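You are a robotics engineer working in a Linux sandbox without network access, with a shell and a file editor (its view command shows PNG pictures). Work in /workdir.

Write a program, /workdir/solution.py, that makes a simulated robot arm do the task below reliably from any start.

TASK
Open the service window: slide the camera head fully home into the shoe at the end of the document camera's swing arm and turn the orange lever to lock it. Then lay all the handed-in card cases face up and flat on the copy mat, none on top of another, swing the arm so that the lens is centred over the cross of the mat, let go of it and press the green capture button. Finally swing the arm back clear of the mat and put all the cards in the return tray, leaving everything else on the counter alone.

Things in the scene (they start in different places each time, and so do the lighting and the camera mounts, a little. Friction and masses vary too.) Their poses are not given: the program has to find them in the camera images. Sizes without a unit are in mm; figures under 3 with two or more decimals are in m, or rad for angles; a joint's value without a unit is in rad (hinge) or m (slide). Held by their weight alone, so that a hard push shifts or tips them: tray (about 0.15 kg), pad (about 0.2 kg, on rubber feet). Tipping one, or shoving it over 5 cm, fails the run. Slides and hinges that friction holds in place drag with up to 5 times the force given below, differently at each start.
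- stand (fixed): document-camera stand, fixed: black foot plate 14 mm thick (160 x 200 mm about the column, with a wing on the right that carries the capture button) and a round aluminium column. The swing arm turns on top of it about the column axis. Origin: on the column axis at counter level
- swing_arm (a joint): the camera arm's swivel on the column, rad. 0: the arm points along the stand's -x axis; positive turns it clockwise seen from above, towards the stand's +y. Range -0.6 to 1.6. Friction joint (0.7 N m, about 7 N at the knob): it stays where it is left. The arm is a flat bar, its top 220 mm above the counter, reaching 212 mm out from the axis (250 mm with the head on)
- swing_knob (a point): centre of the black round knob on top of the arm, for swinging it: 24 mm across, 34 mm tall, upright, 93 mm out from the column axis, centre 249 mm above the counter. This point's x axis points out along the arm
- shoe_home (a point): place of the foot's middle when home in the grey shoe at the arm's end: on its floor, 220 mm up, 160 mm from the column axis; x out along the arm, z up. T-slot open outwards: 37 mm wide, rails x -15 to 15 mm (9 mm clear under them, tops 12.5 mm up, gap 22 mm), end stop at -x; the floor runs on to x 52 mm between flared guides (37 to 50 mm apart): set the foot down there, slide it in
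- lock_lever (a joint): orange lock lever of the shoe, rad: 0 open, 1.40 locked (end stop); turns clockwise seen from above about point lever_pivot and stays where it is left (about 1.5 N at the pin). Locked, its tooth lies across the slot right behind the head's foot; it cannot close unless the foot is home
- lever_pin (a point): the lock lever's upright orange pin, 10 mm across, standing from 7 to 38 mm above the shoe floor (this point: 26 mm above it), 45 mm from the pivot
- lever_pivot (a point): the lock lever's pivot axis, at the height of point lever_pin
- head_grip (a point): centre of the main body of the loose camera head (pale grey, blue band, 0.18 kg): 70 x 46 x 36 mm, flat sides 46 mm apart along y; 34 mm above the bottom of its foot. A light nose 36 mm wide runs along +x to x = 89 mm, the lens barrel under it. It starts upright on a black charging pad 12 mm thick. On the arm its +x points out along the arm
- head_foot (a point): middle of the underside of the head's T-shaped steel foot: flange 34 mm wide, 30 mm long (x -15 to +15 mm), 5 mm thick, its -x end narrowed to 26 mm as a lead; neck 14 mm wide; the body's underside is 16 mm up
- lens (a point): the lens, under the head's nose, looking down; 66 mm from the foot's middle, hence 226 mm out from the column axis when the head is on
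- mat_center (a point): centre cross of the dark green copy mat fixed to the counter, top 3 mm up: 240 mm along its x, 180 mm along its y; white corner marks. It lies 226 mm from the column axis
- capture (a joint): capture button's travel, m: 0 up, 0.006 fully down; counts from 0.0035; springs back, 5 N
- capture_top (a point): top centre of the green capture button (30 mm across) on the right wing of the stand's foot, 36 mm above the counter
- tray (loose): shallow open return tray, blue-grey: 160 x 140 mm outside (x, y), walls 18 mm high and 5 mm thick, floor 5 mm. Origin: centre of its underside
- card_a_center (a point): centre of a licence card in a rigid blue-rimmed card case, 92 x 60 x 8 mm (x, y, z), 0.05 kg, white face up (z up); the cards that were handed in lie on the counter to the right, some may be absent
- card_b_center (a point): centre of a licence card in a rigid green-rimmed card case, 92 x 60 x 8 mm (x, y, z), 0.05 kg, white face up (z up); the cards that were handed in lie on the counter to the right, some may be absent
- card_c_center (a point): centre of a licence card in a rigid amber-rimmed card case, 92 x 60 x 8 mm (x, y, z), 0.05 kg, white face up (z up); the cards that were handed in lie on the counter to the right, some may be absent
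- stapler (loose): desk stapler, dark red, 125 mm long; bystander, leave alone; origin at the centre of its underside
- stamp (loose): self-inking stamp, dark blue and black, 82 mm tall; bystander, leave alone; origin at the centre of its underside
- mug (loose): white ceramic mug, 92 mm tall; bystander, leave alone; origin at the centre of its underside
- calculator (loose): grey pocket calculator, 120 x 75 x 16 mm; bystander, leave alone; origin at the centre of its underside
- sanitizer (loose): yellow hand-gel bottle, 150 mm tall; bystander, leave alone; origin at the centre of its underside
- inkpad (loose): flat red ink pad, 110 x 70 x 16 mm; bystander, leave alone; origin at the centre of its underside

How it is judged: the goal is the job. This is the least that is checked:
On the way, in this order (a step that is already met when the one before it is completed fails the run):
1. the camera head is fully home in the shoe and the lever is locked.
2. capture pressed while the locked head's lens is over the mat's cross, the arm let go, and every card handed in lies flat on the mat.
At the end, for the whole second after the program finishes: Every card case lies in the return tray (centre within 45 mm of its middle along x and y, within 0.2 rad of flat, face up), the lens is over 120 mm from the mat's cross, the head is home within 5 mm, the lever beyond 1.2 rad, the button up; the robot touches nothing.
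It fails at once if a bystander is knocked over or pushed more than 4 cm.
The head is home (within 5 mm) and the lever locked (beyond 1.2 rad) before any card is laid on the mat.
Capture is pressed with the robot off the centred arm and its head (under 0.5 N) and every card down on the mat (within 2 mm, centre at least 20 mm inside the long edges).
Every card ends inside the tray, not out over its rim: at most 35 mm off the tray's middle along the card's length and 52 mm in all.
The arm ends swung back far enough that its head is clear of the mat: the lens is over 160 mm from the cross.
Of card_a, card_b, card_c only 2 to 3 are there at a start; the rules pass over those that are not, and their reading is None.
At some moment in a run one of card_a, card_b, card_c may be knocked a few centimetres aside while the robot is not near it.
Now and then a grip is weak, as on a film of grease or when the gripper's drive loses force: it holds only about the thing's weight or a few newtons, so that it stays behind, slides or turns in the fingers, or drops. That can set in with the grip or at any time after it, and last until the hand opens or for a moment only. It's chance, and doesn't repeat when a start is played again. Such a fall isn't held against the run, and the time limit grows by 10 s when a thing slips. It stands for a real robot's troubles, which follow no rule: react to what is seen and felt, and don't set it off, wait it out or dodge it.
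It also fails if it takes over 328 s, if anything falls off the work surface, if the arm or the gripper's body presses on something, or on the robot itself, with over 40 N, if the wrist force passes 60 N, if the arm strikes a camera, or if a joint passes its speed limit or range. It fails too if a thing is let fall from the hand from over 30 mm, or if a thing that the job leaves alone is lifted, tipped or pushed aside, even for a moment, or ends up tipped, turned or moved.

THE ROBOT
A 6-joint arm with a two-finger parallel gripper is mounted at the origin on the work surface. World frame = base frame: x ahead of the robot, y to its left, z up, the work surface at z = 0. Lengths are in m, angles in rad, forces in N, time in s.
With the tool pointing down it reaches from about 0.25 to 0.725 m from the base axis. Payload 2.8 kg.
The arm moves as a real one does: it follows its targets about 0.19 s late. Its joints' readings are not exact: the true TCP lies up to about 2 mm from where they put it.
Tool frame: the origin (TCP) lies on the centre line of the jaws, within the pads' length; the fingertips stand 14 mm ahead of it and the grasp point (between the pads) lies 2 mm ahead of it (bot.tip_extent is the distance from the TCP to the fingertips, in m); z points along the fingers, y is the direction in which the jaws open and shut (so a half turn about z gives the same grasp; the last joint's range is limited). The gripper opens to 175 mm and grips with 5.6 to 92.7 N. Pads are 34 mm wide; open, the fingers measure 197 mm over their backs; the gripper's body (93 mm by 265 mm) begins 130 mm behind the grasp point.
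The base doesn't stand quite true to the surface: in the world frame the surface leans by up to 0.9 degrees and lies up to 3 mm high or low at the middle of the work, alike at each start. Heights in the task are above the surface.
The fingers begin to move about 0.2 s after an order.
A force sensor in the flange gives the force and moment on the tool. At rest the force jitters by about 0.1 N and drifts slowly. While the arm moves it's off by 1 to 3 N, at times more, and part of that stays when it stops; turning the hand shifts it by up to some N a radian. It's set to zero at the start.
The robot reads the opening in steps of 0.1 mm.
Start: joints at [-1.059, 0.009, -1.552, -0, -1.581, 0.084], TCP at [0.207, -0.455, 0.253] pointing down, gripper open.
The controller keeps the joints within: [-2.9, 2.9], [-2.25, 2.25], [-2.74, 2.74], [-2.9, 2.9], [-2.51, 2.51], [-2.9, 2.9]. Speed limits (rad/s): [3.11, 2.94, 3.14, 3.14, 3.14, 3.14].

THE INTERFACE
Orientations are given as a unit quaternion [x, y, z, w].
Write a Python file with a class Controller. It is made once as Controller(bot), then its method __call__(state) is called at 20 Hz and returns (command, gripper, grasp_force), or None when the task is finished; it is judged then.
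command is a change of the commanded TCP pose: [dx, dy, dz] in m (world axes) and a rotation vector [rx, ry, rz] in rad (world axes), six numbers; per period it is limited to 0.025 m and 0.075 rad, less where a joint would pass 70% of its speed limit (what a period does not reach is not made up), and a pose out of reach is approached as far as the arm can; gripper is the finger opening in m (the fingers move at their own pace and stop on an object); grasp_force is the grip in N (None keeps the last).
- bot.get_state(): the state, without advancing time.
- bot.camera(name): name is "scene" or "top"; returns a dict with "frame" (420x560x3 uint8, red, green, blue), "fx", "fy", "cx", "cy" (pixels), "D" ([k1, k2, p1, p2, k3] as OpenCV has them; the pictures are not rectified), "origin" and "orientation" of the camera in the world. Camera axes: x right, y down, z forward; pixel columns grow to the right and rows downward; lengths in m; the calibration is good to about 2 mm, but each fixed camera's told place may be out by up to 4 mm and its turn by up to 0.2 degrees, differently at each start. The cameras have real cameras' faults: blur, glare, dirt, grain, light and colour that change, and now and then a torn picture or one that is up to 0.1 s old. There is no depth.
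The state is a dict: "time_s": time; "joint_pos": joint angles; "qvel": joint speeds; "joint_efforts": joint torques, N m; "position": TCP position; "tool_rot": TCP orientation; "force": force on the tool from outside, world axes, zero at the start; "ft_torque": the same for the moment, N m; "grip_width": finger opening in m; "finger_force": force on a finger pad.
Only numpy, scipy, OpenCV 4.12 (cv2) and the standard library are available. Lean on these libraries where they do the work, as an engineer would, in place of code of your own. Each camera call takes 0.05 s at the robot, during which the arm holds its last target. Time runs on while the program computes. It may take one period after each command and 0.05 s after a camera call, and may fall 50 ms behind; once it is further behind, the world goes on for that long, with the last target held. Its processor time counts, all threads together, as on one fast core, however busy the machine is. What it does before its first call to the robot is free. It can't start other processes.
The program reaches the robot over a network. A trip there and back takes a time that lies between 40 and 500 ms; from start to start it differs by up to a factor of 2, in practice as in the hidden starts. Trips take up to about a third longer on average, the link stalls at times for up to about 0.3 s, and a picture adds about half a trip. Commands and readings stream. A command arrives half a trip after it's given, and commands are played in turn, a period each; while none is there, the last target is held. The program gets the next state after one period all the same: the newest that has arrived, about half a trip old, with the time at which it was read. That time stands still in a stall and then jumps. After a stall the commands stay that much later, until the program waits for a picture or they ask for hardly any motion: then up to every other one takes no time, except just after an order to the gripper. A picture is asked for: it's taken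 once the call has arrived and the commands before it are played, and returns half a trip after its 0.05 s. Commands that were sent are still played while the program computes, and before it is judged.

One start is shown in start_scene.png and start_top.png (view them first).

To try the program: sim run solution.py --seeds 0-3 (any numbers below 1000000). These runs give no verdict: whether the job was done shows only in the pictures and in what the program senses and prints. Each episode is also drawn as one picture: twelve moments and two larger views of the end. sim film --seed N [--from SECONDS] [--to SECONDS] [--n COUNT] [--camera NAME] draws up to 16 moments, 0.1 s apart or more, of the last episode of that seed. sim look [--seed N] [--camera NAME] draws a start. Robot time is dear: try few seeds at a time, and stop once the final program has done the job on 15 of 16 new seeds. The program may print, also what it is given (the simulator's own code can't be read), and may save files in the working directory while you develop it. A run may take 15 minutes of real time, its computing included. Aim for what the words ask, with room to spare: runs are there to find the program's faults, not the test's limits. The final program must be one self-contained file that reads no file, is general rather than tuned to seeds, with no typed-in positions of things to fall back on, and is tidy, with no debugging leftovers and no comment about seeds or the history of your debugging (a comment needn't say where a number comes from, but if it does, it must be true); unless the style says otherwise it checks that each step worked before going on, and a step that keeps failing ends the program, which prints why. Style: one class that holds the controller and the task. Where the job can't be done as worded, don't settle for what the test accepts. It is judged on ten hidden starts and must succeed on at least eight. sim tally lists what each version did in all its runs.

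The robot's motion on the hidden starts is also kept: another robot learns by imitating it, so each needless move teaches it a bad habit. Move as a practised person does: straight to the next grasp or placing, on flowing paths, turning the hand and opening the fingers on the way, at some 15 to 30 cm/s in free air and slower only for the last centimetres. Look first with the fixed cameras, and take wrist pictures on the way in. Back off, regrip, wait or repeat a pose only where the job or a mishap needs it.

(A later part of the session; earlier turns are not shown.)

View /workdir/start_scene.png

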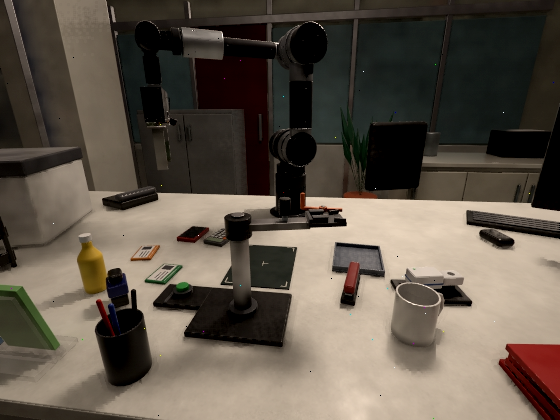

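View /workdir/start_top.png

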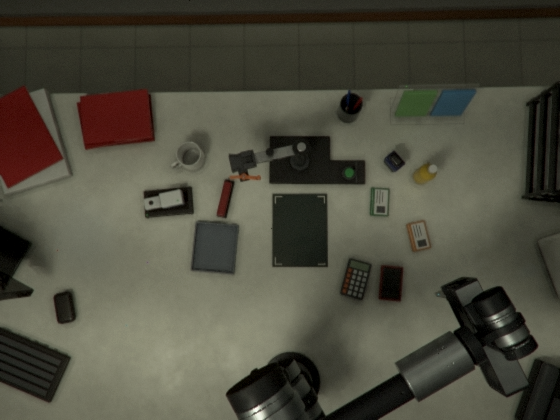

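```bash
cd /workdir; cat > solution.py <<'E'
"""Opens the service window: mounts the camera head, captures the cards and returns them.

Poses are (x, y, z, yaw) in the counter's frame, which has z = 0 on the counter's surface.
The hand always points down; at yaw 0 its jaws open along y.
"""
from itertools import product
from types import SimpleNamespace

import cv2
import numpy as np
from scipy.ndimage import map_coordinates
from scipy.optimize import least_squares, minimize
from scipy.spatial.transform import Rotation

MM = 1e-3
PERIOD = 0.05

# The counter's surface in the robot's frame, measured by touching it.
COUNTER_LEAN = Rotation.from_rotvec([0.00316, 0.00492, 0.0])
COUNTER_ORIGIN = np.array([0.0, 0.0, 2.08 * MM])
POINT_DOWN = Rotation.from_euler("x", np.pi)

# Solid parts in mm: boxes (x0, x1, y0, y1, z0, z1, tone) and upright cylinders
# (x, y, radius, z0, z1, tone). The tone says how a part's outline stands out.
DARK, EITHER, LIGHT, UNSEEN = -1, 0, 1, None
STAND = ((-74, 84, -99, 99, 0, 13, DARK), (-74, 4, -214, -99, 0, 13, DARK),
         (0, 0, 19, 14, 190, UNSEEN), (0, 0, 27, 190, 232, DARK), (0, 0, 13, 236, 236, LIGHT),
         (-40, -160, 15, 14, 36, UNSEEN))
ARM = ((27, 138, -15, 15, 206, 220, EITHER), (138, 212, -25, 25, 214, 230, DARK),
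       (166, 193, 25, 59, 214, 226, UNSEEN), (93, 0, 12, 232, 266, DARK))
LEVER = ((-40, 45, -4, 4, 227, 232, UNSEEN), (45, 0, 5, 227, 258, UNSEEN))
HEAD = ((-35, 35, -23, 23, 16, 52, UNSEEN), (35, 89, -18, 18, 25, 44, UNSEEN),
        (-35, 35, -23, 23, 52, 52, LIGHT), (35, 89, -18, 18, 44, 44, LIGHT),
        (66, 0, 7, 45, 45, DARK))
MAT = ((-120, 120, -90, 90, 0, 3, DARK),)
TRAY = ((-80, 80, -70, 70, 0, 18, DARK),)
CARD = ((-46, 46, -30, 30, 0, 8, UNSEEN),)
BOTTLE = ((0, 0, 32, 0, 125, UNSEEN), (0, 0, 18, 125, 150, UNSEEN))
HAND = ((-32, 30, 90, 131.5, 145, 248, DARK), (-32, 30, -132, -90, 145, 248, DARK),
        (-32, 30, -90, 90, 145, 248, UNSEEN))
HAND_ROOM = ((-47, 47, -133, 133, 128, 250), (-70, 0, -20, 20, 125, 165))

# Top views in mm: rectangles (x0, x1, y0, y1, brightness), painted in turn over the first.
STAND_LOOK = ((-90, 100, -230, 115, 1), (-75, 85, -100, 100, 0), (-75, 5, -215, 0, 0))
MAT_LOOK = ((-135, 135, -105, 105, 1), (-120, 120, -90, 90, 0))
TRAY_LOOK = ((-95, 95, -85, 85, 1), (-80, 80, -70, 70, 0))
HEAD_LOOK = ((-47, 75, -35, 35, 0), (-35, 35, -23, 23, 1), (35, 75, -18, 18, 1), (58, 70, -6, 6, 0))
CARD_LOOK = ((-45, 45, -29, 29, 0.1), (-42, 42, -26, 18, 1), (-42, 42, 22, 26, 0.35),
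             (-35, -14, -18, 9, 0.1), (-3, 34, 8.5, 10.5, 0.3), (-5, 37, -0.5, 1.5, 0.3),
             (-1, 32, -9.5, -7.5, 0.3))
RIM_COLOURS = {"blue": (-0.6, -0.2, 0.8), "green": (-0.6, 0.8, -0.2), "amber": (0.7, 0.0, -0.7)}

# Places on the stand and on the swing arm (x out along the arm), in m.
BUTTON = np.array([-40, -160, 36]) * MM
KNOB = np.array([93, 0, 251]) * MM
SHOE = np.array([160, 0, 220]) * MM
PIVOT = np.array([180, 46, 255]) * MM
LENS_RADIUS, PIN_RADIUS = 226 * MM, 45 * MM
LEVER_OPEN, LEVER_TRAVEL = np.radians(160), 1.40
SHOE_MOUTH = 50 * MM
PAD_TOP, MAT_TOP, TRAY_FLOOR, CARD_THICK = 12 * MM, 3 * MM, 5 * MM, 8 * MM
HEAD_GRIP = 35 * MM

CRUISE, ACCEL = 0.28, 0.7
TURN_RADIUS = 0.22      # a radian of the hand's turn takes as long as this much travel
TRIES = 4


class Controller:
    def __init__(self, bot):
        self.bot = bot
        self.tip = bot.tip_extent
        self.camera_fix = {"top": np.zeros(6), "scene": np.zeros(6)}
        self.target = self.sent = None
        self.opening, self.grip_force = None, 20.0
        self.head_on, self.lever = False, 0.0
        self.steps = self.task()

    def __call__(self, state):
        self.sense(state)
        if self.target is None:
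            self.target, self.opening = self.pose.copy(), self.width
            self.sent = state["position"], Rotation.from_quat(state["tool_rot"])
        try:
            next(self.steps)
        except StopIteration:
            return None
        except RuntimeError as reason:
            print(f"Stopped: {reason}.")
            return None
        position = COUNTER_LEAN.apply(self.target[:3]) + COUNTER_ORIGIN
        turn = COUNTER_LEAN * Rotation.from_euler("z", self.target[3]) * POINT_DOWN
        command = np.r_[position - self.sent[0], (turn * self.sent[1].inv()).as_rotvec()]
        self.sent = position, turn
        return command, self.opening, self.grip_force

    def sense(self, state):
        x_axis = (COUNTER_LEAN.inv() * Rotation.from_quat(state["tool_rot"])).apply([1, 0, 0])
        near = state["joint_pos"][0] - state["joint_pos"][5]
        self.pose = np.r_[COUNTER_LEAN.inv().apply(state["position"] - COUNTER_ORIGIN),
                          near + self.wrap(np.arctan2(x_axis[1], x_axis[0]) - near)]
        self.force, self.width = np.array(state["force"]), state["grip_width"]

    # ---------------------------------------------------------------- the task

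    def task(self):
        self.survey()
        parked = self.arm
        yield from self.mount_head()
        yield from self.lock_lever()
        yield from self.lay_out_cards()
        yield from self.swing_arm(self.centred())
        yield from self.press_capture()
        yield from self.swing_arm(parked)
        yield from self.return_cards()
        print("Done.")

    def mount_head(self):
        grasp = self.grasp_pose(self.head + [0, 0, HEAD_GRIP, 0])
        yield from self.travel(grasp, above=0.045, opening=0.074)
        yield from self.grip(0.046, 20)
        mouth = self.on_arm(SHOE + [SHOE_MOUTH, 0, HEAD_GRIP + 0.003])
        mouth[3] = grasp[3] + self.wrap(self.arm - self.head[3])
        yield from self.travel(mouth, rise=0.012, above=0.014, load=HEAD)
        yield from self.settle()
        self.look("scene")
        inwards = -self.heading(self.arm)
        touched = yield from self.push([0, 0, -1], 0.008, 0.006, limit=2.5)
        print("floor", touched, (self.pose - mouth) * 1e3)
        self.target[2] = self.pose[2] + 0.0012
        yield from self.wait(0.2)
        stopped = yield from self.push(inwards, SHOE_MOUTH + 0.008, 0.008, limit=8, brisk=SHOE_MOUTH - 0.006, yielding=True)
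        print("home", stopped, self.to_frame(self.on_arm(SHOE), self.pose[:3]) * 1e3)
        self.target[:2] = self.pose[:2]
        self.head_on = True
        yield from self.release(0.064, "scene")

    def lock_lever(self):
        pivot = self.on_arm(PIVOT)
        start = self.arm + LEVER_OPEN
        pin = self.grasp_pose(np.r_[pivot[:3] + PIN_RADIUS * self.heading(start), start - LEVER_TRAVEL / 2])
        self.grip_force = 30
        yield from self.travel(pin, rise=0.022, above=0.022, opening=0.026)
        rest = self.force
        turned = 0.0
        while turned < LEVER_TRAVEL + 0.35:
            turned += PERIOD / PIN_RADIUS * np.clip(0.15 * (LEVER_TRAVEL - turned + .05), 0.009, min(0.06, 0.015 + 0.2 * turned))
            self.target[:3] = pivot[:3] + PIN_RADIUS * self.heading(start - min(turned, LEVER_TRAVEL)) + self.heading(pin[3] - np.pi / 2 * np.sign(np.cos(pin[3] - start + LEVER_TRAVEL / 2))) * PIN_RADIUS * max(0, turned - LEVER_TRAVEL)
            yield
            if turned > LEVER_TRAVEL and np.linalg.norm(self.force - rest) > 14:
                break
        print("lever", turned, self.to_frame(self.on_arm(np.zeros(3)), self.pose[:3]) * 1e3, self.force - rest)
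        self.target[:2] = self.pose[:2] - 0.003 * self.heading(start - LEVER_TRAVEL / 2 - np.pi / 2)[:2]
        self.lever = LEVER_TRAVEL
        yield
        self.look("scene")
        self.track_cards(self.look("top"))

    def lay_out_cards(self):
        slots = [(-0.062, 0.047), (-0.062, -0.047), (0.044, -0.030)]
        for colour, slot in zip(sorted(self.cards, key=lambda c: self.cards[c][0]), slots):
            yield from self.move_card(colour, self.from_frame(self.mat, [*slot, MAT_TOP]))

    def return_cards(self):
        for level, colour in enumerate(sorted(self.cards, key=lambda c: -self.cards[c][0])):
            yield from self.move_card(colour, self.from_frame(self.tray, [0, 0, TRAY_FLOOR + level * CARD_THICK]))
        yield from self.follow(self.timed(self.curve([self.target, self.target + [0, 0, 0.08, 0]], [])))
        yield from self.settle()
        self.look("scene")

    def move_card(self, colour, place):
        for _ in range(TRIES):
            card = self.cards[colour].copy()
            grasp = self.grasp_pose(card + [0, 0, self.tip + 0.002, 0])
            yield from self.travel(grasp + [0, 0, 0.04, 0], rise=self.rise(), above=0, opening=0.082, arrive=0.06)
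            self.track_cards(self.look("scene"), [colour])
            if np.linalg.norm((self.cards[colour] - card)[:2]) > 0.005:
                continue
            yield from self.follow(self.timed(self.curve([self.target, grasp], []), leave=0.06))
            yield from self.grip(0.060, 20, "top")
            goal = self.grasp_pose(place + [0, 0, self.tip + 0.0028, 0])
            held = yield from self.travel(goal, rise=0.02, above=0.022, load=CARD, holding=0.060)
            if held:
                self.cards[colour] = np.r_[place[:3], card[3] + goal[3] - grasp[3]]
                yield from self.release(0.078, "top")
                return
            print("lost", colour, self.pose)
            self.opening = 0.08
            yield from self.wait(0.5)
            self.look("top")
            self.track_cards(self.look("scene"), [colour])
        raise RuntimeError(f"could not move the {colour} card")

    def rise(self):
        return 0.022

    def swing_arm(self, goal):
        knob = self.on_arm(KNOB)
        grasp = self.grasp_pose(knob, final_turn=goal - self.arm)
        yield from self.travel(grasp, rise=self.rise(), above=0.034, opening=0.046)
        rest = self.force
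        yield from self.grip(0.024, 30, "top")
        print("knob", self.force - rest, self.to_frame(knob, self.pose[:3]) * 1e3)
        start, radius = self.arm, KNOB[0]
        arc = self.timed(self.curve([np.zeros(4), np.r_[KNOB[0] * (goal - start), 0, 0, 0]], []), speed=0.08, accel=0.2)
        for turned in arc[:, 0] / KNOB[0]:
            outwards = self.heading(self.bearing(self.pose))
            radius += 0.012 * MM * (self.force - rest) @ outwards
            self.target = np.r_[self.stand[:2] + radius * self.heading(start + turned)[:2], grasp[2], grasp[3] + turned]
            yield
        yield from self.wait(0.4)
        print("swung", radius, self.bearing(self.pose) - goal, self.force - rest)
        self.look("scene")
        self.arm = self.bearing(self.pose)
        self.target[:2] = self.pose[:2]
        yield from self.release(0.046, "top")

    def press_capture(self):
        top = self.from_frame(self.stand, BUTTON + [0, 0, self.tip])
        press = self.grasp_pose(top + [0, 0, 0.002, np.radians(-65)])
        yield from self.travel(press, rise=0.034, above=0.03, opening=0.0)
        self.track_cards(self.look("top"))
        rest = self.force
        yield from self.push([0, 0, -1], 0.007, 0.015, limit=12)
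        yield from self.wait(0.3)
        print("button", self.force - rest, (self.pose - top) * 1e3)

    # ---------------------------------------------------------------- geometry

    @staticmethod
    def wrap(angle, period=2 * np.pi):
        return (angle + period / 2) % period - period / 2

    @staticmethod
    def heading(angle):
        return np.array([np.cos(angle), np.sin(angle), 0.0])

    @staticmethod
    def axes(pose):
        """Rotation matrix of a pose; a fifth and a sixth number are its pitch and roll."""
        c, s = np.cos(pose[3]), np.sin(pose[3])
        level = np.array([[c, -s, 0], [s, c, 0], [0, 0, 1]])
        return level if len(pose) == 4 else level @ cv2.Rodrigues(np.array([pose[5], pose[4], 0.0]))[0]

    def place(self, frame, points):
        return np.asarray(points) @ self.axes(frame).T + frame[:3]

    def from_frame(self, frame, point):
        return np.r_[self.place(frame, point), frame[3]]

    def to_frame(self, frame, points):
        return (points - frame[:3]) @ self.axes(frame)

    def on_arm(self, point, angle=None):
        return self.from_frame(np.r_[self.stand[:3], self.arm if angle is None else angle], point)

    def bearing(self, pose):
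        """The angle at which the swing arm points at a place."""
        return np.arctan2(pose[1] - self.stand[1], pose[0] - self.stand[0]) % (2 * np.pi)

    def centred(self):
        return self.bearing(self.mat)

    def lever_pose(self, turned, angle=None):
        return self.on_arm([*PIVOT[:2], 0], angle) + [0, 0, 0, LEVER_OPEN - turned]

    def fixtures(self):
        """The stand and all that it carries, as (parts, pose)."""
        bodies = [(STAND, self.stand), (ARM, self.on_arm(np.zeros(3))), (LEVER, self.lever_pose(self.lever))]
        return bodies + [(HEAD, self.on_arm(SHOE))] * self.head_on

    @staticmethod
    def prism(part):
        """Counter-clockwise corners, bottom and top of a part, in m."""
        if len(part) == 7:
            x0, x1, y0, y1 = part[:4]
            corners = np.array([[x0, y0], [x1, y0], [x1, y1], [x0, y1]])
        else:
            angles = np.linspace(0, 2 * np.pi, 16, endpoint=False)
            corners = part[:2] + part[2] * np.c_[np.cos(angles), np.sin(angles)]
        return corners * MM, part[-3] * MM, part[-2] * MM

    def cloud(self, bodies, step=0.008):
        """Points round the upper and lower rims of the bodies' parts."""
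        points = []
        for parts, pose in bodies:
            for part in parts:
                corners, bottom, top = self.prism(part)
                rim = np.vstack([np.linspace(a, b, int(np.ceil(np.linalg.norm(b - a) / step)), endpoint=False)
                                 for a, b in zip(corners, np.roll(corners, -1, 0))])
                points += [self.place(pose, np.c_[rim, np.full(len(rim), z)]) for z in {bottom, top}]
        return np.vstack(points)

    @staticmethod
    def gaps(poses, boxes, points):
        """For each pose, the least distance from the points to boxes (in mm) that move with it."""
        poses = np.atleast_2d(poses)
        dx, dy, dz = (points[None, :, k] - poses[:, k, None] for k in range(3))
        c, s = np.cos(poses[:, 3:4]), np.sin(poses[:, 3:4])
        local = (c * dx + s * dy, c * dy - s * dx, dz)
        squares = [sum((v - v.clip(box[2 * k] * MM, box[2 * k + 1] * MM)) ** 2 for k, v in enumerate(local)).min(1)
                   for box in boxes]
        return np.sqrt(np.min(squares, 0))

    # ---------------------------------------------------------------- motion

    def grasp_pose(self, pose, final_turn=0.0):
        """Of the equal grasps half a turn apart, the nearest that the last joint can reach."""
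        yaws = self.target[3] + self.wrap(pose[3] - self.target[3], np.pi) + np.array([0, -np.pi, np.pi])
        wrist = np.arctan2(pose[1], pose[0]) - yaws
        usable = (np.abs(wrist) < 2.5) & (np.abs(wrist - final_turn) < 2.5)
        return np.r_[pose[:3], yaws[np.argmin(np.abs(yaws - self.target[3]) + 10 * ~usable)]]

    @staticmethod
    def curve(points, cuts):
        """A dense line through poses, each corner rounded from `cuts` (before, after) m off it."""
        scale = np.array([1, 1, 1, TURN_RADIUS])
        points = np.array(points) * scale
        u = np.linspace(0, 1, 16)[:, None]
        line = [points[:1]]
        for before, corner, after, cut in zip(points, points[1:], points[2:], cuts):
            a, b = (corner + (p - corner) * min(1, d / (np.linalg.norm(p - corner) + 1e-9))
                    for p, d in zip((before, after), cut))
            line.append((1 - u) ** 2 * a + 2 * u * (1 - u) * corner + u ** 2 * b)
        line = np.vstack(line + [points[-1:]])
        length = np.r_[0, np.cumsum(np.linalg.norm(np.diff(line, axis=0), axis=1))]
        even = np.linspace(0, length[-1], max(8, int(length[-1] / 0.002)))
        return np.array([np.interp(even, length, column) for column in line.T]).T / scale

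    @staticmethod
    def timed(line, speed=CRUISE, accel=ACCEL, leave=0.0, arrive=0.0):
        """One pose per period along a dense line: easing in, through bends and into the end."""
        steps = np.diff(line * [1, 1, 1, TURN_RADIUS], axis=0)
        ds = np.linalg.norm(steps, axis=1) + 1e-9
        s = np.r_[0, np.cumsum(ds)]
        bend = np.r_[0, np.linalg.norm(np.diff(steps / ds[:, None], axis=0), axis=1) / ds[1:], 0]
        limit = np.minimum(np.minimum(speed, np.sqrt(1.5 * accel / (bend + 1e-6))),
                           max(arrive, 0.02) + 5 * (s[-1] - s))
        limit[0], limit[-1] = leave, arrive
        v = np.sqrt((limit[None] ** 2 + 2 * accel * np.abs(s[:, None] - s[None])).min(1))
        t = np.r_[0, np.cumsum(2 * ds / (v[1:] + v[:-1]))]
        ticks = np.linspace(0, t[-1], int(np.ceil(t[-1] / PERIOD)) + 1)[1:]
        return np.array([np.interp(ticks, t, column) for column in line.T]).T

    def route(self, goal, rise, above, opening, load):
        """The shortest arch to the goal that keeps the hand clear of everything tall.

        It leaves straight up for at least `rise` and comes straight down for at least `above`.
        """
        start, bend, clear = self.target, 0.025, 0.315
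        obstacles = self.cloud(self.fixtures() + self.bottles)
        half = max(opening, self.opening) / MM / 2 + 11
        boxes = HAND_ROOM + ((-17, 17, -half, half, -self.tip / MM, 128),)
        if load is HEAD:
            boxes += ((-35, 35, -23, 23, -HEAD_GRIP / MM, 17),)
        lows = start[2] + rise + bend * (rise > 0), goal[2] + above + bend
        arches = []
        for up, down, bulge in product(*([low] + [z for z in (0.12, 0.19, 0.26, clear) if z > low + 0.02] for low in lows),
                                       (0, 0.04, 0.08, 0.13)):
            a, b = np.r_[start[:2], up, start[3]], np.r_[goal[:2], down, goal[3]]
            middle = (a + b) / 2
            middle[:2] *= 1 - bulge / np.linalg.norm(middle[:2])
            leg = np.linalg.norm((middle - a) * [1, 1, 1, TURN_RADIUS]), np.linalg.norm((b - middle) * [1, 1, 1, TURN_RADIUS])
            near = [min(0.09, 0.6 * d) for d in leg]
            cuts = [(min(up - start[2] - rise, 0.1), near[0]), (leg[0] - near[0], leg[1] - near[1]),
                    (near[1], min(down - goal[2] - above, 0.1))]
            arches.append((up + down + sum(leg), [start, a, middle, b, goal], cuts))
        best = -1, None
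        for _, points, cuts in sorted(arches, key=lambda arch: arch[0]):
            line = self.curve(points, cuts)
            aside = np.minimum(*(np.linalg.norm((line - end)[:, :2], axis=1) for end in (start, goal)))
            gap = self.gaps(line[::4], boxes, obstacles) - np.minimum(0.02, 0.003 + 0.3 * aside[::4])
            if gap.min() > best[0]:
                best = gap.min(), line
            if gap.min() >= 0:
                break
        print("route", np.round(best[0], 4), np.round(points[1:4], 3).tolist())
        return best[1]

    def travel(self, goal, rise=0.0, above=0.0, opening=None, load=None, holding=None, arrive=0.0):
        """Moves to the goal, setting the fingers on the way. False if what is held gets lost."""
        opening = self.opening if opening is None else opening
        start = self.target.copy()
        for pose in self.timed(self.route(goal, rise, above, opening, load), arrive=arrive):
            self.target = pose
            if pose[2] >= start[2] + rise - 1e-4 or not rise:
                self.opening = opening
            yield
            if holding and abs(self.width - holding) > 0.006:
                return False
        return True

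    def follow(self, poses):
        for pose in poses:
            self.target = pose
            yield

    def wait(self, seconds):
        for _ in range(round(seconds / PERIOD)):
            yield

    def settle(self, within=0.0015):
        for _ in range(20):
            if np.linalg.norm((self.pose - self.target)[:3]) < within:
                return
            yield

    def push(self, direction, distance, speed, limit, brisk=0.0, yielding=False):
        """Creeps along a direction until the force against it passes the limit; True if it does."""
        direction, rest, gone = np.asarray(direction, float), self.force, 0.0
        while gone < distance:
            step = min(PERIOD * np.clip(4 * (brisk - gone), speed, 0.035), distance - gone + 1e-9)
            gone += step
            load = self.force - rest
            self.target[:3] += step * direction
            if yielding:
                across = load - (load @ direction) * direction
                self.target[:3] += 0.015 * MM * (across - across.clip(-1.5, 1.5))
            yield
            if (rest - self.force) @ direction > limit:
                return True
        return False

    def grip(self, width, force, camera=None):
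        self.opening, self.grip_force = 0.0, force
        yield
        if camera:
            self.track_cards(self.look(camera))
        last = np.inf
        for _ in range(30):
            yield
            if self.width < width + 0.004 and abs(last - self.width) < 0.0004:
                break
            last = self.width
        return abs(self.width - width) < 0.004

    def release(self, opening, camera):
        self.opening, held = opening, self.width
        yield
        self.track_cards(self.look(camera))
        for _ in range(20):
            if self.width > held + 0.002:
                return
            yield

    # ---------------------------------------------------------------- seeing

    def look(self, name, frames=1):
        shots = [self.bot.camera(name) for _ in range(frames)]
        shot = shots[0]
        image = np.median([s["frame"] for s in shots], 0) if frames > 1 else shot["frame"]
        image = np.sqrt(image.astype(np.float32) / 255)
        return SimpleNamespace(
            name=name, image=image, grey=cv2.transform(image, np.full((1, 3), 1 / 3)),
            white=np.minimum(np.minimum(image[..., 0], image[..., 1]), image[..., 2]),
            origin=COUNTER_LEAN.inv().apply(shot["origin"] - COUNTER_ORIGIN),
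            axes=(COUNTER_LEAN.inv() * Rotation.from_quat(shot["orientation"])).as_matrix(),
            focal=np.array([shot["fx"], shot["fy"]]), centre=np.array([shot["cx"], shot["cy"]]), k1=shot["D"][0])

    def project(self, view, points, fix=None):
        fix = self.camera_fix[view.name] if fix is None else fix
        local = (points - view.origin - fix[:3]) @ (cv2.Rodrigues(fix[3:6])[0] @ view.axes)
        flat = local[..., :2] / local[..., 2:]
        return flat * (1 + view.k1 * (flat ** 2).sum(-1, keepdims=True)) * view.focal + view.centre

    def sample(self, view, image, points):
        pixels = self.project(view, points)
        return map_coordinates(image, [pixels[..., 1], pixels[..., 0]], order=1, mode="nearest")

    def plan_view(self, view, image, z, area, step):
        """The image as a map of the level z over area (x0, x1, y0, y1), and the map's points."""
        x, y = np.meshgrid(np.arange(*area[:2], step), np.arange(*area[2:], step))
        points = np.dstack([x, y, np.full_like(x, z)])
        pixels = self.project(view, points).astype(np.float32)
        return cv2.remap(image, pixels, None, cv2.INTER_LINEAR, borderMode=cv2.BORDER_REPLICATE), points

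    @staticmethod
    def paint(look, step):
        """A top view as a small image, and the place of each of its pixels."""
        x0, x1, y0, y1, _ = look[0]
        fine = np.zeros((2 * (y1 - y0), 2 * (x1 - x0)), np.float32)
        for a, b, c, d, brightness in look:
            fine[int(2 * (c - y0)):int(2 * (d - y0)), int(2 * (a - x0)):int(2 * (b - x0))] = brightness
        size = round((x1 - x0) * MM / step), round((y1 - y0) * MM / step)
        image = cv2.resize(cv2.GaussianBlur(fine, (0, 0), 3), size, interpolation=cv2.INTER_AREA)
        x, y = np.meshgrid(*(lo + (np.arange(n) + 0.5) * (hi - lo) / n for lo, hi, n in ((x0, x1, size[0]), (y0, y1, size[1]))))
        return image, np.dstack([x, y, 0 * x]) * MM

    def search(self, view, image, look, z, yaws, step, area=(0.15, 0.9, -0.62, 0.62)):
        """Places where a level top view matches the image, as (score, pose), best first."""
        plan, points = self.plan_view(view, np.log(image + 0.1), z, area, step)
        template, cells = self.paint(look, step)
        corners = np.array(list(product(area[:2], area[2:], [z])))
        found = []
        for yaw in yaws:
            axes = self.axes([0, 0, 0, yaw])
            low, high = (corners @ axes).min(0), (corners @ axes).max(0)
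            warp = np.c_[axes[:2, :2], (axes @ low - points[0, 0])[:2] / step]
            turned = cv2.warpAffine(plan, warp, tuple(((high - low)[:2] / step).astype(int)),
                                    flags=cv2.INTER_LINEAR | cv2.WARP_INVERSE_MAP, borderValue=float(plan.mean()))
            score = cv2.matchTemplate(turned, template, cv2.TM_CCOEFF_NORMED)
            for row, column in np.argwhere((score > 0.4) & (score == cv2.dilate(score, np.ones((9, 9))))):
                centre = axes @ (low + [column * step, row * step, 0] - cells[0, 0])
                if area[0] < centre[0] < area[1] and area[2] < centre[1] < area[3]:
                    found.append((score[row, column], np.r_[centre, yaw]))
        distinct = []
        for score, pose in sorted(found, key=lambda item: -item[0])[:150]:
            if all(np.linalg.norm((pose - other)[:2]) > 0.03 for _, other in distinct):
                distinct.append((score, pose))
        return distinct

    def hidden(self, points, eye, part):
        """Which points a part hides from the eye, all in the part's frame."""
        corners, bottom, top = self.prism(part)
        sides = np.roll(corners, -1, 0) - corners
        normals = np.c_[sides[:, 1], -sides[:, 0]] / np.linalg.norm(sides, axis=1)[:, None]
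        limits = np.r_[(normals * corners).sum(1), top, -bottom] + 0.002
        normals = np.vstack([np.c_[normals, np.zeros(len(normals))], [0, 0, 1], [0, 0, -1]])
        rate = (eye - points) @ normals.T + 1e-12
        crossing = (limits - points @ normals.T) / rate
        return np.where(rate < 0, crossing, 0).max(1).clip(0) < np.where(rate > 0, crossing, 1).min(1)

    def visible(self, view, points, bodies, own=None):
        seen = np.ones(len(points), bool)
        for parts, pose in bodies:
            local, eye = self.to_frame(pose, points), self.to_frame(pose, view.origin)
            for part in parts:
                flat = own is not None and own[-3] == own[-2] == part[-2]
                if part is not own and part[-2] > part[-3] and not flat:
                    seen &= ~self.hidden(local, eye, part)
        return seen

    def outline(self, part, eye):
        """Points and directions along a part's silhouette, with the part on their left."""
        corners, bottom, top = self.prism(part)
        ahead = np.roll(corners, -1, 0)
        sides = ahead - corners
        facing = sides[:, 1] * (eye[0] - corners[:, 0]) > sides[:, 0] * (eye[1] - corners[:, 1])
        facing &= top > bottom
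        edges = []
        for i, (a, b) in enumerate(zip(corners, ahead)):
            order = -1 if facing[i] else 1
            if facing[i] != (eye[2] > top):
                edges.append([[*a, top], [*b, top]][::order])
            if facing[i] != (eye[2] < bottom):
                edges.append([[*b, bottom], [*a, bottom]][::order])
            if facing[i] != facing[i - 1]:
                edges.append([[*a, bottom], [*a, top]][::order])
        edges = np.array(edges)
        spans = edges[:, 1] - edges[:, 0]
        lengths = np.linalg.norm(spans, axis=1)
        counts = np.maximum(1, lengths // 0.005).astype(int)
        index = np.repeat(np.arange(len(edges)), counts)
        shares = np.concatenate([(np.arange(n) + 0.5) / n for n in counts])
        return edges[index, 0] + shares[:, None] * spans[index], (spans / lengths[:, None])[index]

    def edge_points(self, view, bodies, others):
        """The bodies' visible outlines: owner, point, a point just ahead, and tone."""
        rows = []
        for owner, (parts, pose) in enumerate(bodies):
            for part in (part for part in parts if part[-1] is not UNSEEN):
                points, directions = self.outline(part, self.to_frame(pose, view.origin))
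                rows.append((owner, part, points, directions))
        world = np.vstack([self.place(bodies[owner][1], points) for owner, _, points, _ in rows])
        source = np.concatenate([np.full(len(row[2]), k) for k, row in enumerate(rows)])
        seen = np.ones(len(world), bool)
        for parts, pose in bodies + others:
            local, eye = self.to_frame(pose, world), self.to_frame(pose, view.origin)
            for part in (part for part in parts if part[-2] > part[-3]):
                own = np.array([row[1] is part or row[1][:4] == part[:4] for row in rows])
                seen &= own[source] | ~self.hidden(local, eye, part)
        points, directions = (np.vstack([row[k] for row in rows])[seen] for k in (2, 3))
        return SimpleNamespace(owner=np.array([row[0] for row in rows])[source][seen], points=points,
                               ahead=points + MM * directions,
                               tone=np.array([row[1][-1] for row in rows])[source][seen])

    def posed(self, bodies, owner, points):
        axes, origins = np.array([self.axes(pose) for _, pose in bodies]), np.array([pose[:3] for _, pose in bodies])
        return np.einsum("nij,nj->ni", axes[owner], points) + origins[owner]

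    def match_edges(self, view, bodies, edges, reach, fix):
        """Adds to each outline point the image edge within reach (pixels) across it."""
        at, ahead = (self.project(view, self.posed(bodies, edges.owner, p), fix) for p in (edges.points, edges.ahead))
        along = (ahead - at) / np.linalg.norm(ahead - at, axis=1)[:, None]
        edges.normal = np.c_[-along[:, 1], along[:, 0]]
        offsets = np.arange(-reach - 0.75, reach + 0.76, 0.25)
        across = at[:, None] + offsets[None, :, None] * edges.normal[:, None]
        profile = np.mean([cv2.remap(view.grey, (across + k * along[:, None]).astype(np.float32), None, cv2.INTER_CUBIC)
                           for k in (-1, 0, 1)], 0)
        slope, offsets = profile[:, 6:] - profile[:, :-6], offsets[4:-4]
        strength = np.where(edges.tone[:, None] == EITHER, np.abs(slope), -slope * edges.tone[:, None])
        left, middle, right = strength[:, :-2], strength[:, 1:-1], strength[:, 2:]
        peaks = middle.clip(0) * (middle > left) * (middle >= right)
        best = np.arange(len(at)), np.argmax(peaks * np.exp(-0.5 * (offsets / reach) ** 2), 1)
        shift = np.clip((left - right)[best] / (2 * (left - 2 * middle + right)[best] - 1e-9), -0.5, 0.5)
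        edges.pixel = at + (offsets[best[1]] + 0.25 * shift)[:, None] * edges.normal
        edges.weight = np.clip((peaks[best] - 0.015) / 0.08, 0, 1)
        edges.sign = np.sign(slope[:, 1:-1][best])
        return edges

    def fit(self, views, build, guess, spread, reaches=(3, 1.5), others=(), cameras=False):
        """Fits the outlines of build(parameters) to the images, if asked with the cameras' poses.

        Returns the parameters and the share of the outline points that lie on an edge.
        """
        count = len(guess)
        camera_spread = np.r_[[2.3 * MM] * 3, [0.002] * 3] * cameras
        mean = np.r_[guess, np.concatenate([np.r_[self.camera_fix[v.name], 0.2] for v in views])]
        scale = np.r_[spread, np.tile(np.r_[camera_spread, 0.3], len(views))]
        free = np.flatnonzero(scale)

        def unpack(unknown):
            values = mean.copy()
            values[free] += unknown * scale[free]
            return values[:count], values[count:].reshape(-1, 7)

        def misses(unknown):
            parameters, fixes = unpack(unknown)
            bodies = build(parameters)
            # Bright areas bleed into dark ones, by fix[6] pixels.
            return np.concatenate([
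                ((self.project(v, self.posed(bodies, e.owner, e.points), fix) - e.pixel) * e.normal).sum(1) - e.sign * fix[6]
                for v, e, fix in zip(views, edges, fixes)])

        def residuals(unknown):
            miss = misses(unknown) / (0.3 * reach)
            return np.r_[weights * np.sign(miss) * np.sqrt(np.log1p(miss ** 2)) * 0.3 * reach / 1.5, unknown]

        unknown = np.zeros(len(free))
        edges = [self.edge_points(view, build(mean[:count]), list(others)) for view in views]
        for reach in reaches:
            parameters, fixes = unpack(unknown)
            for view, e, fix in zip(views, edges, fixes):
                self.match_edges(view, build(parameters), e, reach, fix)
            weights = np.concatenate([e.weight for e in edges])
            unknown = least_squares(residuals, unknown, max_nfev=8, ftol=1e-3).x
        parameters, fixes = unpack(unknown)
        for view, fix in zip(views, fixes):
            self.camera_fix[view.name] = fix[:6]
        return parameters, np.mean((np.abs(misses(unknown)) < 0.7) & (weights > 0.2))

    def survey(self):
        """Finds everything, and trues both cameras on the stand, the mat and the robot's own hand."""
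        top, scene = self.look("top", 3), self.look("scene", 3)

        def best(name, matches, wanted=lambda pose: True):
            for score, pose in matches:
                if wanted(pose):
                    return pose
            raise RuntimeError(f"the {name} is not to be seen")

        def flat(x, y, yaw, z=0.0):
            return np.array([x, y, z, yaw])

        ahead = np.arange(-0.48, 0.5, 0.06)
        self.stand = best("stand", self.search(top, top.grey, STAND_LOOK, 0.014, ahead, 0.005)) * [1, 1, 0, 1]
        mat = best("mat", self.search(top, top.grey, MAT_LOOK, MAT_TOP, ahead, 0.005),
                   lambda pose: abs(np.linalg.norm((pose - self.stand)[:2]) - LENS_RADIUS) < 0.02)
        values, _ = self.fit([top], lambda v: [(STAND, flat(*v[:3])), (MAT, flat(*v[3:]))],
                             np.r_[self.stand[[0, 1, 3]], mat[[0, 1, 3]]], [0.01, 0.01, 0.1] * 2, (4, 2))
        self.stand = flat(*values[:3])
        angles = self.stand[3] + np.pi - np.arange(-0.6, 1.6, 0.01)
        lever = np.c_[np.linspace(-0.035, 0.045, 17), np.zeros(17), np.full(17, 0.232)]
        orange = top.image[..., 0] - top.image[..., 2]
        self.arm = max(angles, key=lambda a: np.percentile(self.sample(top, orange, self.place(self.lever_pose(0, a), lever)), 30))
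        hand = self.pose.copy()
        values, share = self.fit(
            [top, scene],
            lambda v: [(STAND, flat(*v[:3])), (MAT, flat(*v[3:6])), (ARM, flat(*v[:2], v[6])), (HAND, hand)],
            np.r_[values, self.arm], [0.01, 0.01, 0.1] * 2 + [0.1], (5, 3, 1.5), cameras=True)
        print("survey", values, share, self.arm, self.camera_fix)
        if share < 0.4:
            raise RuntimeError("the stand and the mat do not look as they should")
        self.stand, self.mat, self.arm = flat(*values[:3]), flat(*values[3:6]), values[6]

        tray = best("tray", self.search(top, top.grey, TRAY_LOOK, 0.018, np.arange(-1.5, 1.6, 0.1), 0.005),
                    lambda pose: min(np.linalg.norm((pose - p)[:2]) for p in (self.stand, self.mat)) > 0.19)
        values, share = self.fit([top, scene], lambda v: [(TRAY, flat(*v))], tray[[0, 1, 3]], [0.01, 0.01, 0.1])
        self.tray = flat(*values)
        head = best("camera head", self.search(top, top.grey, HEAD_LOOK, PAD_TOP + 0.052, np.arange(0, 6.28, 0.13), 0.005))
        values, share2 = self.fit([top], lambda v: [(HEAD, flat(*v, PAD_TOP))], head[[0, 1, 3]], [0.01, 0.01, 0.1])
        self.head = flat(*values, PAD_TOP)
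        self.cards = {colour: pose for colour, (_, pose) in self.find_cards(top, 0.0).items()}
        print("tray", self.tray, share, "head", self.head, share2, self.cards)
        self.bottles = []
        if not self.cards:
            raise RuntimeError("no cards are to be seen")

    def align_card(self, view, pose):
        """Refines a card's pose: (score, pose, rim colour), or None if too much of it is hidden."""
        template, cells = self.paint(CARD_LOOK, 0.0025)
        template, cells = template.ravel(), cells.reshape(-1, 3) + [0, 0, CARD_THICK]
        seen = self.visible(view, self.place(pose, cells), self.fixtures())
        if seen.mean() < 0.4:
            return None
        template, cells = template[seen], cells[seen]
        wanted = (template - template.mean()) / (template.std() * len(template))
        steps = np.array([[MM, 0, 0, 0], [0, MM, 0, 0], [0, 0, 0, 0.03]])

        def mismatch(shift):
            values = self.sample(view, view.white, self.place(pose + shift @ steps, cells))
            return -wanted @ values / (values.std() + 0.005)

        result = minimize(mismatch, np.zeros(3), method="Nelder-Mead",
                          options={"initial_simplex": np.vstack([np.zeros(3), 2 * np.eye(3)]), "xatol": 0.2, "fatol": 0.005})
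        pose = pose + result.x @ steps
        colours = np.array([self.sample(view, view.image[..., k], self.place(pose, cells)) for k in range(3)])
        band, face = cells[:, 1] > 0.019, template > 0.85
        if not band.any() or not face.any():
            return -result.fun, pose, None
        tint = np.log((colours[:, band].mean(1) + 0.01) / (colours[:, face].mean(1) + 0.01))
        match = {name: np.dot(tint, hue) for name, hue in RIM_COLOURS.items()}
        colour = max(match, key=match.get)
        return -result.fun, pose, colour if match[colour] > 0.05 else None

    def find_cards(self, view, z, **where):
        """The best match for each rim colour, as {colour: (score, pose)}."""
        found = {}
        for _, pose in self.search(view, view.white, CARD_LOOK, z + CARD_THICK, np.arange(-3.1, 3.1, 0.17), 0.004, **where)[:6]:
            score, pose, colour = self.align_card(view, pose - [0, 0, CARD_THICK, 0]) or (0, None, None)
            if colour and score > found.get(colour, (0.65,))[0]:
                found[colour] = score, pose
        return found

    def track_cards(self, view, colours=None):
        for colour in colours or self.cards:
            old = self.cards[colour]
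            score, pose, seen = self.align_card(view, old) or (0, None, None)
            print("  track", view.name, colour, round(score, 2), seen, None if pose is None else np.round((pose - old) * 1e3, 1))
            if score > 0.65 and seen == colour:
                if view.name == "top":
                    self.cards[colour] = pose
                continue
            if view.name == "top" and np.linalg.norm((old - self.pose)[:2]) < 0.1:
                continue
            found = self.find_cards(view, old[2], area=(old[0] - 0.13, old[0] + 0.13, old[1] - 0.13, old[1] + 0.13))
            if colour in found:
                print("  moved", colour, found[colour][0], np.round((found[colour][1] - old) * 1e3, 1))
                self.cards[colour] = found[colour][1]
E
cat > devtail.py <<'E'

import pickle as _pk, time as _tm, builtins as _b, os as _os
np.set_printoptions(precision=3, suppress=True, linewidth=200)
_Base = Controller
_T = [0]
def print(*a): _b.print('%.2f' % _T[0], *a)
class _Bot:
    def __init__(s, bot, c): s.b = bot; s.c = c; s.tip_extent = bot.tip_extent
    def get_state(s): return s.b.get_state()
    def camera(s, n):
        r = s.b.camera(n); c = s.c
        k = {a: (np.copy(v) if isinstance(v, np.ndarray) else dict(v) if isinstance(v, dict) else v) for a, v in vars(c).items() if a in ('stand','mat','arm','tray','head','head_on','lever','cards','camera_fix','pose','target','width')}
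        c.pics.append((_T[0], n, r, k)); return r
class Controller(_Base):
    def __init__(s, bot):
        s.pics = []; s.rows = []
        super().__init__(_Bot(bot, s))
    def __call__(s, st):
        _T[0] = st['time_s']; t = _tm.process_time()
        try: r = super().__call__(st)
        except Exception:
            import traceback; _b.print(traceback.format_exc()); r = None
        s.rows.append(np.r_[st['time_s'], s.pose, s.target, s.force, s.width, st['finger_force'], s.opening, _tm.process_time() - t, st['ft_torque'], st['joint_pos']])
        if r is None or np.linalg.norm(s.force) > 45 or len(s.rows) % 400 == 0 and _os.path.exists('data/often'):
            _pk.dump((np.array(s.rows), s.pics), open('data/run_%s.pkl' % str(abs(s.pics[0][2]['origin'][0]))[2:8], 'wb'))
        if r is None: _b.print('log', str(abs(s.pics[0][2]['origin'][0]))[2:8])
        return r
E
cat > off.py <<'E'
from lib import *
import solution,time,sys
np.set_printoptions(precision=4,suppress=True,linewidth=220)
class Bot:
    tip_extent=.014
    def __init__(s,d): s.d=d; s.k={'top':0,'scene':0}
    def camera(s,n): s.k[n]+=1; return s.d[n][(s.k[n]-1)%len(s.d[n])]
def make(i):
    d=D(i); c=solution.Controller(Bot(d)); c.sense(d['st']); c.target=c.pose.copy(); c.opening=.175; c.survey(); return c
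if __name__=='__main__':
  fx=[]
  for i in range(16):
    t=time.process_time(); c=make(i); print(i,'time',time.process_time()-t); fx.append(np.r_[c.camera_fix['top'],c.camera_fix['scene']]*1e3)
    c.track_cards(c.look('top')); c.track_cards(c.look('scene'))
  print(np.mean(fx,0),np.std(fx,0),sep='\n')
E
OMP_NUM_THREADS=1 OPENBLAS_NUM_THREADS=1 python3 off.py
```

```text
survey [ 0.6838 -0.0231  0.0352  0.459  -0.0038 -0.0857  1.8713] 0.8244073748902546 1.8864697905781989 {'top': array([-0.0002, -0.0005, -0.0007, -0.0006,  0.0016,  0.0009]), 'scene': array([ 0.0028,  0.0013, -0.0022,  0.0003, -0.0026, -0.0003])}
tray [0.8324 0.5077 0.     1.4816] 0.07936507936507936 head [0.5958 0.3633 0.012  1.6595] 0.9014084507042254 {'green': array([ 0.5878, -0.2961,  0.    ,  0.3001]), 'amber': array([ 0.4534, -0.2886,  0.    ,  0.3366])}
0 time 1.071987065
  track top green 0.92 green [0. 0. 0. 0.]
  track top amber 0.9 amber [0. 0. 0. 0.]
  track scene green 0.9 green [-0.1 -0.7  0.  -2.8]
  track scene amber 0.89 amber [-0.4 -0.5  0.  -6.3]
survey [ 0.6998  0.0071  0.0915  0.4746 -0.007   0.0632  1.9513] 0.8707423580786027 1.9627940013415204 {'top': array([ 0.0029, -0.0017, -0.0005, -0.0023, -0.0015,  0.0014]), 'scene': array([ 0.001 ,  0.0028,  0.0013,  0.0013,  0.0001, -0.0012])}
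tray [0.4222 0.2478 0.     0.099 ] 0.7698412698412699 head [0.5729 0.388  0.012  1.3407] 0.7746478873239436 {'amber': array([ 0.5812, -0.2848,  0.    ,  0.086 ]), 'blue': array([ 0.4383, -0.2863,  0.    ,  0.324 ]), 'green': array([ 0.5179, -0.4127,  0.    , -0.2356])}
1 time 0.8811102579999999
  track top amber 0.9 amber [0. 0. 0. 0.]
  track top blue 0.92 blue [0. 0. 0. 0.]
  track top green 0.91 green [0. 0. 0. 0.]
  track scene amber 0.89 amber [ 0.6 -0.7  0.   1.4]
  track scene blue 0.87 blue [-0.6 -0.6  0.  -3.9]
  track scene green 0.82 green [ 0.  -0.8  0.  -1.8]
survey [ 0.7054 -0.0591  0.065   0.4804 -0.0821  0.1013  1.9355] 0.8765323992994746 1.9749156822670098 {'top': array([ 0.0001,  0.0007, -0.0011,  0.0011,  0.0018,  0.0022]), 'scene': array([ 0.0035, -0.0002,  0.0027, -0.001 , -0.0009, -0.    ])}
tray [0.4241 0.2413 0.     0.1546] 0.7063492063492064 head [0.5908 0.3862 0.012  1.6706] 0.8169014084507042 {'green': array([ 0.4544, -0.2976,  0.    ,  0.3371]), 'amber': array([ 0.4819, -0.4186,  0.    , -0.0809]), 'blue': array([ 0.5861, -0.295 ,  0.    , -0.3454])}
2 time 0.9232872139999997
  track top green 0.91 green [0. 0. 0. 0.]
  track top amber 0.88 amber [-0.  -0.   0.   4.7]
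  track top blue 0.9 blue [-0.2 -0.   0.   4.4]
  track scene green 0.86 green [ 0.2  0.2  0.  -5.1]
  track scene amber 0.82 amber [0.4 0.6 0.  0.6]
  track scene blue 0.84 blue [0. 0. 0. 0.]
survey [ 0.6832 -0.0499  0.0186  0.4585 -0.0305 -0.0857  1.8314] 0.8535936113575865 1.8613501416544072 {'top': array([ 0.0004,  0.0015, -0.0009,  0.0018,  0.0004,  0.0008]), 'scene': array([ 0.0011,  0.0001,  0.0012,  0.0007, -0.0003, -0.0003])}
tray [0.4073 0.2632 0.     1.3866] 0.15476190476190477 head [0.5703 0.3669 0.012  1.4484] 0.9154929577464789 {'amber': array([ 0.4595, -0.2911,  0.    ,  0.1144]), 'blue': array([ 0.5002, -0.4173,  0.    ,  0.2738]), 'green': array([ 0.5781, -0.2866,  0.    , -0.3265])}
3 time 0.8562547220000001
  track top amber 0.91 amber [0. 0. 0. 0.]
  track top blue 0.92 blue [-0.1  0.1  0.  -1.8]
  track top green 0.91 green [-0.1 -0.   0.   2.8]
  track scene amber 0.86 amber [-1.2 -1.1  0.  -0.6]
  track scene blue 0.88 blue [-0.8 -1.5  0.   5.1]
  track scene green 0.89 green [-0.8 -1.   0.  -5.2]
survey [ 0.7165 -0.0292 -0.0823  0.4953  0.0118 -0.1807  1.6941] 0.8415584415584415 1.7344772294296678 {'top': array([ 0.0018, -0.0015,  0.0001, -0.0012,  0.0006,  0.0026]), 'scene': array([ 0.003 ,  0.0004, -0.0015,  0.0008, -0.0029,  0.0001])}
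tray [0.8323 0.5232 0.     1.5084] 0.1388888888888889 head [0.5772 0.3955 0.012  1.6034] 0.8028169014084507 {'amber': array([ 0.5738, -0.2866,  0.    ,  0.3023]), 'blue': array([ 0.4651, -0.4126,  0.    ,  0.002 ])}
4 time 0.8538517949999997
  track top amber 0.91 amber [0. 0. 0. 0.]
  track top blue 0.89 blue [-0.  -0.1  0.  -2.6]
  track scene amber 0.89 amber [-0.6 -2.2  0.   9.1]
  track scene blue 0.79 blue [-1.1 -3.4  0.  -2.8]
survey [ 0.7121 -0.0047 -0.0416  0.4902  0.0356 -0.1802  1.9321] 0.8353982300884956 1.9460632334145371 {'top': array([ 0.0015,  0.0001,  0.0001,  0.    , -0.0001,  0.0024]), 'scene': array([ 0.0001,  0.0012, -0.0007,  0.0013, -0.0019, -0.0019])}
tray [0.4239 0.2649 0.     0.0197] 0.8134920634920635 head [0.5943 0.3892 0.012  1.4785] 0.7887323943661971 {'blue': array([ 0.5859, -0.2928,  0.    ,  0.1269]), 'green': array([ 0.4512, -0.407 ,  0.    ,  0.2596])}
5 time 0.92992469
  track top blue 0.92 blue [ 0.   0.1  0.  -0.2]
  track top green 0.9 green [0. 0. 0. 0.]
  track scene blue 0.89 blue [-0.1 -2.3  0.   1. ]
  track scene green 0.85 green [-1.4 -3.3  0.   2.1]
survey [ 0.7021 -0.0411 -0.0232  0.4774 -0.0238 -0.076   1.8065] 0.8593054318788959 1.837635657711795 {'top': array([ 0.0016,  0.0004, -0.0004,  0.0009, -0.0001,  0.0011]), 'scene': array([ 0.0003,  0.0012, -0.0003, -0.    , -0.0001, -0.0008])}
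tray [0.4171 0.2742 0.     0.0544] 0.8809523809523809 head [0.5737 0.3497 0.012  1.1069] 0.9436619718309859 {'green': array([ 0.4815, -0.4107,  0.    , -0.2553]), 'amber': array([ 0.4343, -0.2939,  0.    , -0.057 ]), 'blue': array([ 0.5769, -0.2956,  0.    ,  0.1801])}
6 time 0.6995801349999997
  track top green 0.92 green [0. 0. 0. 0.]
  track top amber 0.9 amber [-0.1  0.2  0.  -3.2]
  track top blue 0.89 blue [0. 0. 0. 0.]
  track scene green 0.81 green [ 0.4 -1.1  0.  -0.4]
  track scene amber 0.83 amber [ 0.7 -0.9  0.   5. ]
  track scene blue 0.82 blue [ 0.7 -1.   0.  -7.1]
survey [ 0.7043  0.0032 -0.0554  0.4789 -0.0063  0.0413  1.7536] 0.8617672790901137 1.7861226194081388 {'top': array([-0.0001,  0.0009, -0.0004,  0.0008,  0.0016,  0.0005]), 'scene': array([ 0.0032, -0.0012, -0.0005,  0.0007, -0.0017,  0.0012])}
tray [ 0.4263  0.2654  0.     -0.1013] 0.7380952380952381 head [0.5839 0.3577 0.012  1.4973] 0.6619718309859155 {'green': array([ 0.4863, -0.413 ,  0.    ,  0.0929]), 'blue': array([ 0.5756, -0.2862,  0.    , -0.3251])}
7 time 0.7338181039999991
  track top green 0.91 green [0. 0. 0. 0.]
  track top blue 0.9 blue [0. 0. 0. 0.]
  track scene green 0.87 green [-2.  -1.8  0.  -5. ]
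  track scene blue 0.86 blue [-1.2 -1.6  0.  -4.7]
survey [0.6939 0.0095 0.0576 0.4681 0.0053 0.0207 2.0143] 0.8643042350907519 2.0286934522016873 {'top': array([ 0.0018,  0.0016, -0.0013,  0.0018, -0.0005,  0.0013]), 'scene': array([ 0.0007,  0.0006,  0.0014,  0.0014,  0.0005, -0.0005])}
tray [0.4275 0.2647 0.     0.1623] 0.8888888888888888 head [0.5794 0.3455 0.012  1.2742] 0.971830985915493 {'green': array([ 0.4821, -0.4112,  0.    ,  0.0754]), 'blue': array([ 0.4353, -0.2901,  0.    , -0.3411])}
8 time 0.7419294860000001
  track top green 0.9 green [-0.  -0.1  0.   1.2]
  track top blue 0.86 blue [0. 0. 0. 0.]
  track scene green 0.7 None [-1.3 -0.8  0.  -0. ]
  track scene blue 0.77 blue [ 0.1 -0.5  0.  10.5]
survey [ 0.715  -0.0461  0.056   0.4929 -0.0869  0.1807  2.0363] 0.8020565552699229 2.065813117043873 {'top': array([-0.0011, -0.0003, -0.0004, -0.0003,  0.0022,  0.0013]), 'scene': array([ 0.0027, -0.0002,  0.0004, -0.0011, -0.0001,  0.0001])}
tray [0.835  0.5044 0.     1.5208] 0.0992063492063492 head [0.5815 0.3766 0.012  1.1583] 0.8309859154929577 {'amber': array([ 0.4534, -0.274 ,  0.    , -0.0189]), 'green': array([ 0.5872, -0.281 ,  0.    ,  0.2965])}
9 time 0.898024242
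  track top amber 0.91 amber [0. 0. 0. 0.]
  track top green 0.92 green [0. 0. 0. 0.]
  track scene amber 0.86 amber [-0.7 -0.5  0.  -1.3]
  track scene green 0.89 green [-0.3 -0.5  0.  -1.7]
survey [ 0.7186 -0.0522 -0.0699  0.4932 -0.059   0.0311  1.8165] 0.8460869565217392 1.8515038824324201 {'top': array([ 0.0009, -0.0005,  0.0002, -0.0006,  0.0001,  0.0011]), 'scene': array([ 0.0015, -0.0016,  0.0005,  0.0002,  0.0003,  0.0017])}
tray [ 0.4329  0.2445  0.     -0.1013] 0.7777777777777778 head [0.5928 0.3934 0.012  1.5258] 0.8732394366197183 {'green': array([ 0.4559, -0.2896,  0.    , -0.1138]), 'amber': array([ 0.5698, -0.2904,  0.    ,  0.2586]), 'blue': array([ 0.4978, -0.4223,  0.    ,  0.0139])}
10 time 0.9060522019999997
  track top green 0.92 green [ 0.1 -0.1  0.  -1.4]
  track top amber 0.91 amber [0. 0. 0. 0.]
  track top blue 0.91 blue [0. 0. 0. 0.]
  track scene green 0.86 green [-0.  -1.1  0.  -4.9]
  track scene amber 0.9 amber [ 0.4 -1.4  0.   1. ]
  track scene blue 0.87 blue [ 0.2 -1.6  0.   1.8]
survey [ 0.6835 -0.0289 -0.0932  0.4627  0.0173 -0.2029  1.6694] 0.8352027610008628 1.7078657103826291 {'top': array([ 0.0027,  0.0005, -0.0014,  0.0009, -0.0009,  0.0006]), 'scene': array([ 0.0017,  0.0027,  0.0016,  0.0011, -0.001 , -0.0007])}
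tray [0.4216 0.2736 0.     0.1988] 0.8849206349206349 head [0.5902 0.3557 0.012  1.6938] 0.9154929577464789 {'green': array([ 0.4347, -0.2848,  0.    ,  0.2575]), 'blue': array([ 0.458 , -0.4146,  0.    , -0.1175])}
11 time 0.7709597009999989
  track top green 0.87 green [-0.3 -0.   0.   0.5]
  track top blue 0.7 blue [ 0.2  0.1  0.  -2.8]
  track scene green 0.84 green [-1.2 -1.2  0.   0.5]
  track scene blue 0.66 blue [-0.4 -1.   0.  -3.3]
survey [ 0.6987 -0.0141 -0.0135  0.4754  0.0159 -0.1332  1.8781] 0.8541300527240774 1.9068390134900568 {'top': array([ 0.0015, -0.0008, -0.0003, -0.0013, -0.0002,  0.001 ]), 'scene': array([ 0.0024, -0.0002,  0.0022,  0.0013,  0.0004,  0.0015])}
tray [ 0.4169  0.2442  0.     -0.0807] 0.6547619047619048 head [0.5934 0.3968 0.012  1.3055] 0.9014084507042254 {'green': array([ 0.5841, -0.2835,  0.    , -0.2172]), 'blue': array([ 0.4516, -0.2964,  0.    ,  0.1291]), 'amber': array([ 0.5165, -0.424 ,  0.    , -0.2659])}
12 time 0.751077016
  track top green 0.91 green [-0.1  0.1  0.  -4. ]
  track top blue 0.9 blue [0. 0. 0. 0.]
  track top amber 0.89 amber [-0.   0.1  0.  -0.9]
  track scene green 0.81 green [ 0.2 -1.3  0.   2.6]
  track scene blue 0.79 blue [-0.3 -1.3  0.   3.1]
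  track scene amber 0.76 amber [-0.1 -1.   0.   0.4]
survey [ 0.716  -0.0002 -0.0487  0.4946  0.0444 -0.1979  1.7302] 0.8493761140819964 1.7646143234578262 {'top': array([-0.0016, -0.0009, -0.0007, -0.0011,  0.0033, -0.0002]), 'scene': array([ 0.0036,  0.0007,  0.0007,  0.0007, -0.0004,  0.0008])}
tray [ 0.4149  0.2726  0.     -0.0955] 0.8531746031746031 head [0.5989 0.3596 0.012  1.2644] 0.7887323943661971 {'green': array([ 0.4545, -0.2737,  0.    ,  0.3283]), 'amber': array([ 0.4594, -0.4217,  0.    ,  0.1548])}
13 time 0.7691340249999996
  track top green 0.9 green [-0.1 -0.1  0.  -0.7]
  track top amber 0.89 amber [ 0.   0.   0.  -3.6]
  track scene green 0.87 green [ 0.4  0.3  0.  -5.9]
  track scene amber 0.84 amber [0.4 0.6 0.  4.2]
survey [ 0.7123 -0.0386  0.0731  0.489  -0.0701  0.1385  1.9532] 0.8693771626297578 1.9843090862254726 {'top': array([ 0.0015, -0.0006, -0.0009, -0.0002, -0.0003,  0.0014]), 'scene': array([ 0.0016,  0.0007,  0.0009, -0.0004,  0.0002, -0.0003])}
tray [ 0.4237  0.281   0.     -0.004 ] 0.8452380952380952 head [0.5841 0.3867 0.012  1.5911] 0.8591549295774648 {'green': array([ 0.5612, -0.294 ,  0.    , -0.2346]), 'blue': array([ 0.4524, -0.4006,  0.    ,  0.117 ])}
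14 time 0.9173989100000011
  track top green 0.88 green [ 0.2 -0.1  0.   3.4]
  track top blue 0.89 blue [0.3 0.  0.  2.5]
  track scene green 0.84 green [-0.4 -0.1  0.  -5.7]
  track scene blue 0.82 blue [ 0.7  0.6  0.  -3.5]
survey [ 0.7067 -0.0038 -0.0909  0.4832  0.0278 -0.1383  1.7885] 0.8782222222222222 1.8229390315606961 {'top': array([ 0.0011, -0.0007, -0.0009, -0.0007, -0.0002,  0.0001]), 'scene': array([ 0.002 ,  0.0017,  0.0021, -0.0004,  0.0004,  0.0003])}
tray [ 0.4123  0.2634  0.     -0.0658] 0.8134920634920635 head [0.6036 0.3926 0.012  1.5557] 0.9154929577464789 {'green': array([ 0.5057, -0.4205,  0.    , -0.1765]), 'blue': array([ 0.5829, -0.2891,  0.    ,  0.1846])}
15 time 1.0105787189999997
  track top green 0.9 green [0. 0. 0. 0.]
  track top blue 0.89 blue [0.1 0.2 0.  1.2]
  track scene green 0.84 green [-0.1 -0.1  0.  -5.1]
  track scene blue 0.86 blue [ 0.  -0.9  0.  -4.1]
[ 0.9094 -0.1085 -0.5839 -0.0556  0.4899  1.1562  1.9554  0.6284  0.6313  0.4377 -0.6123 -0.0312]
[1.2235 0.9588 0.4678 1.147  1.2316 0.7396 1.0879 1.1619 1.3229 0.7991 1.0684 0.9421]
```

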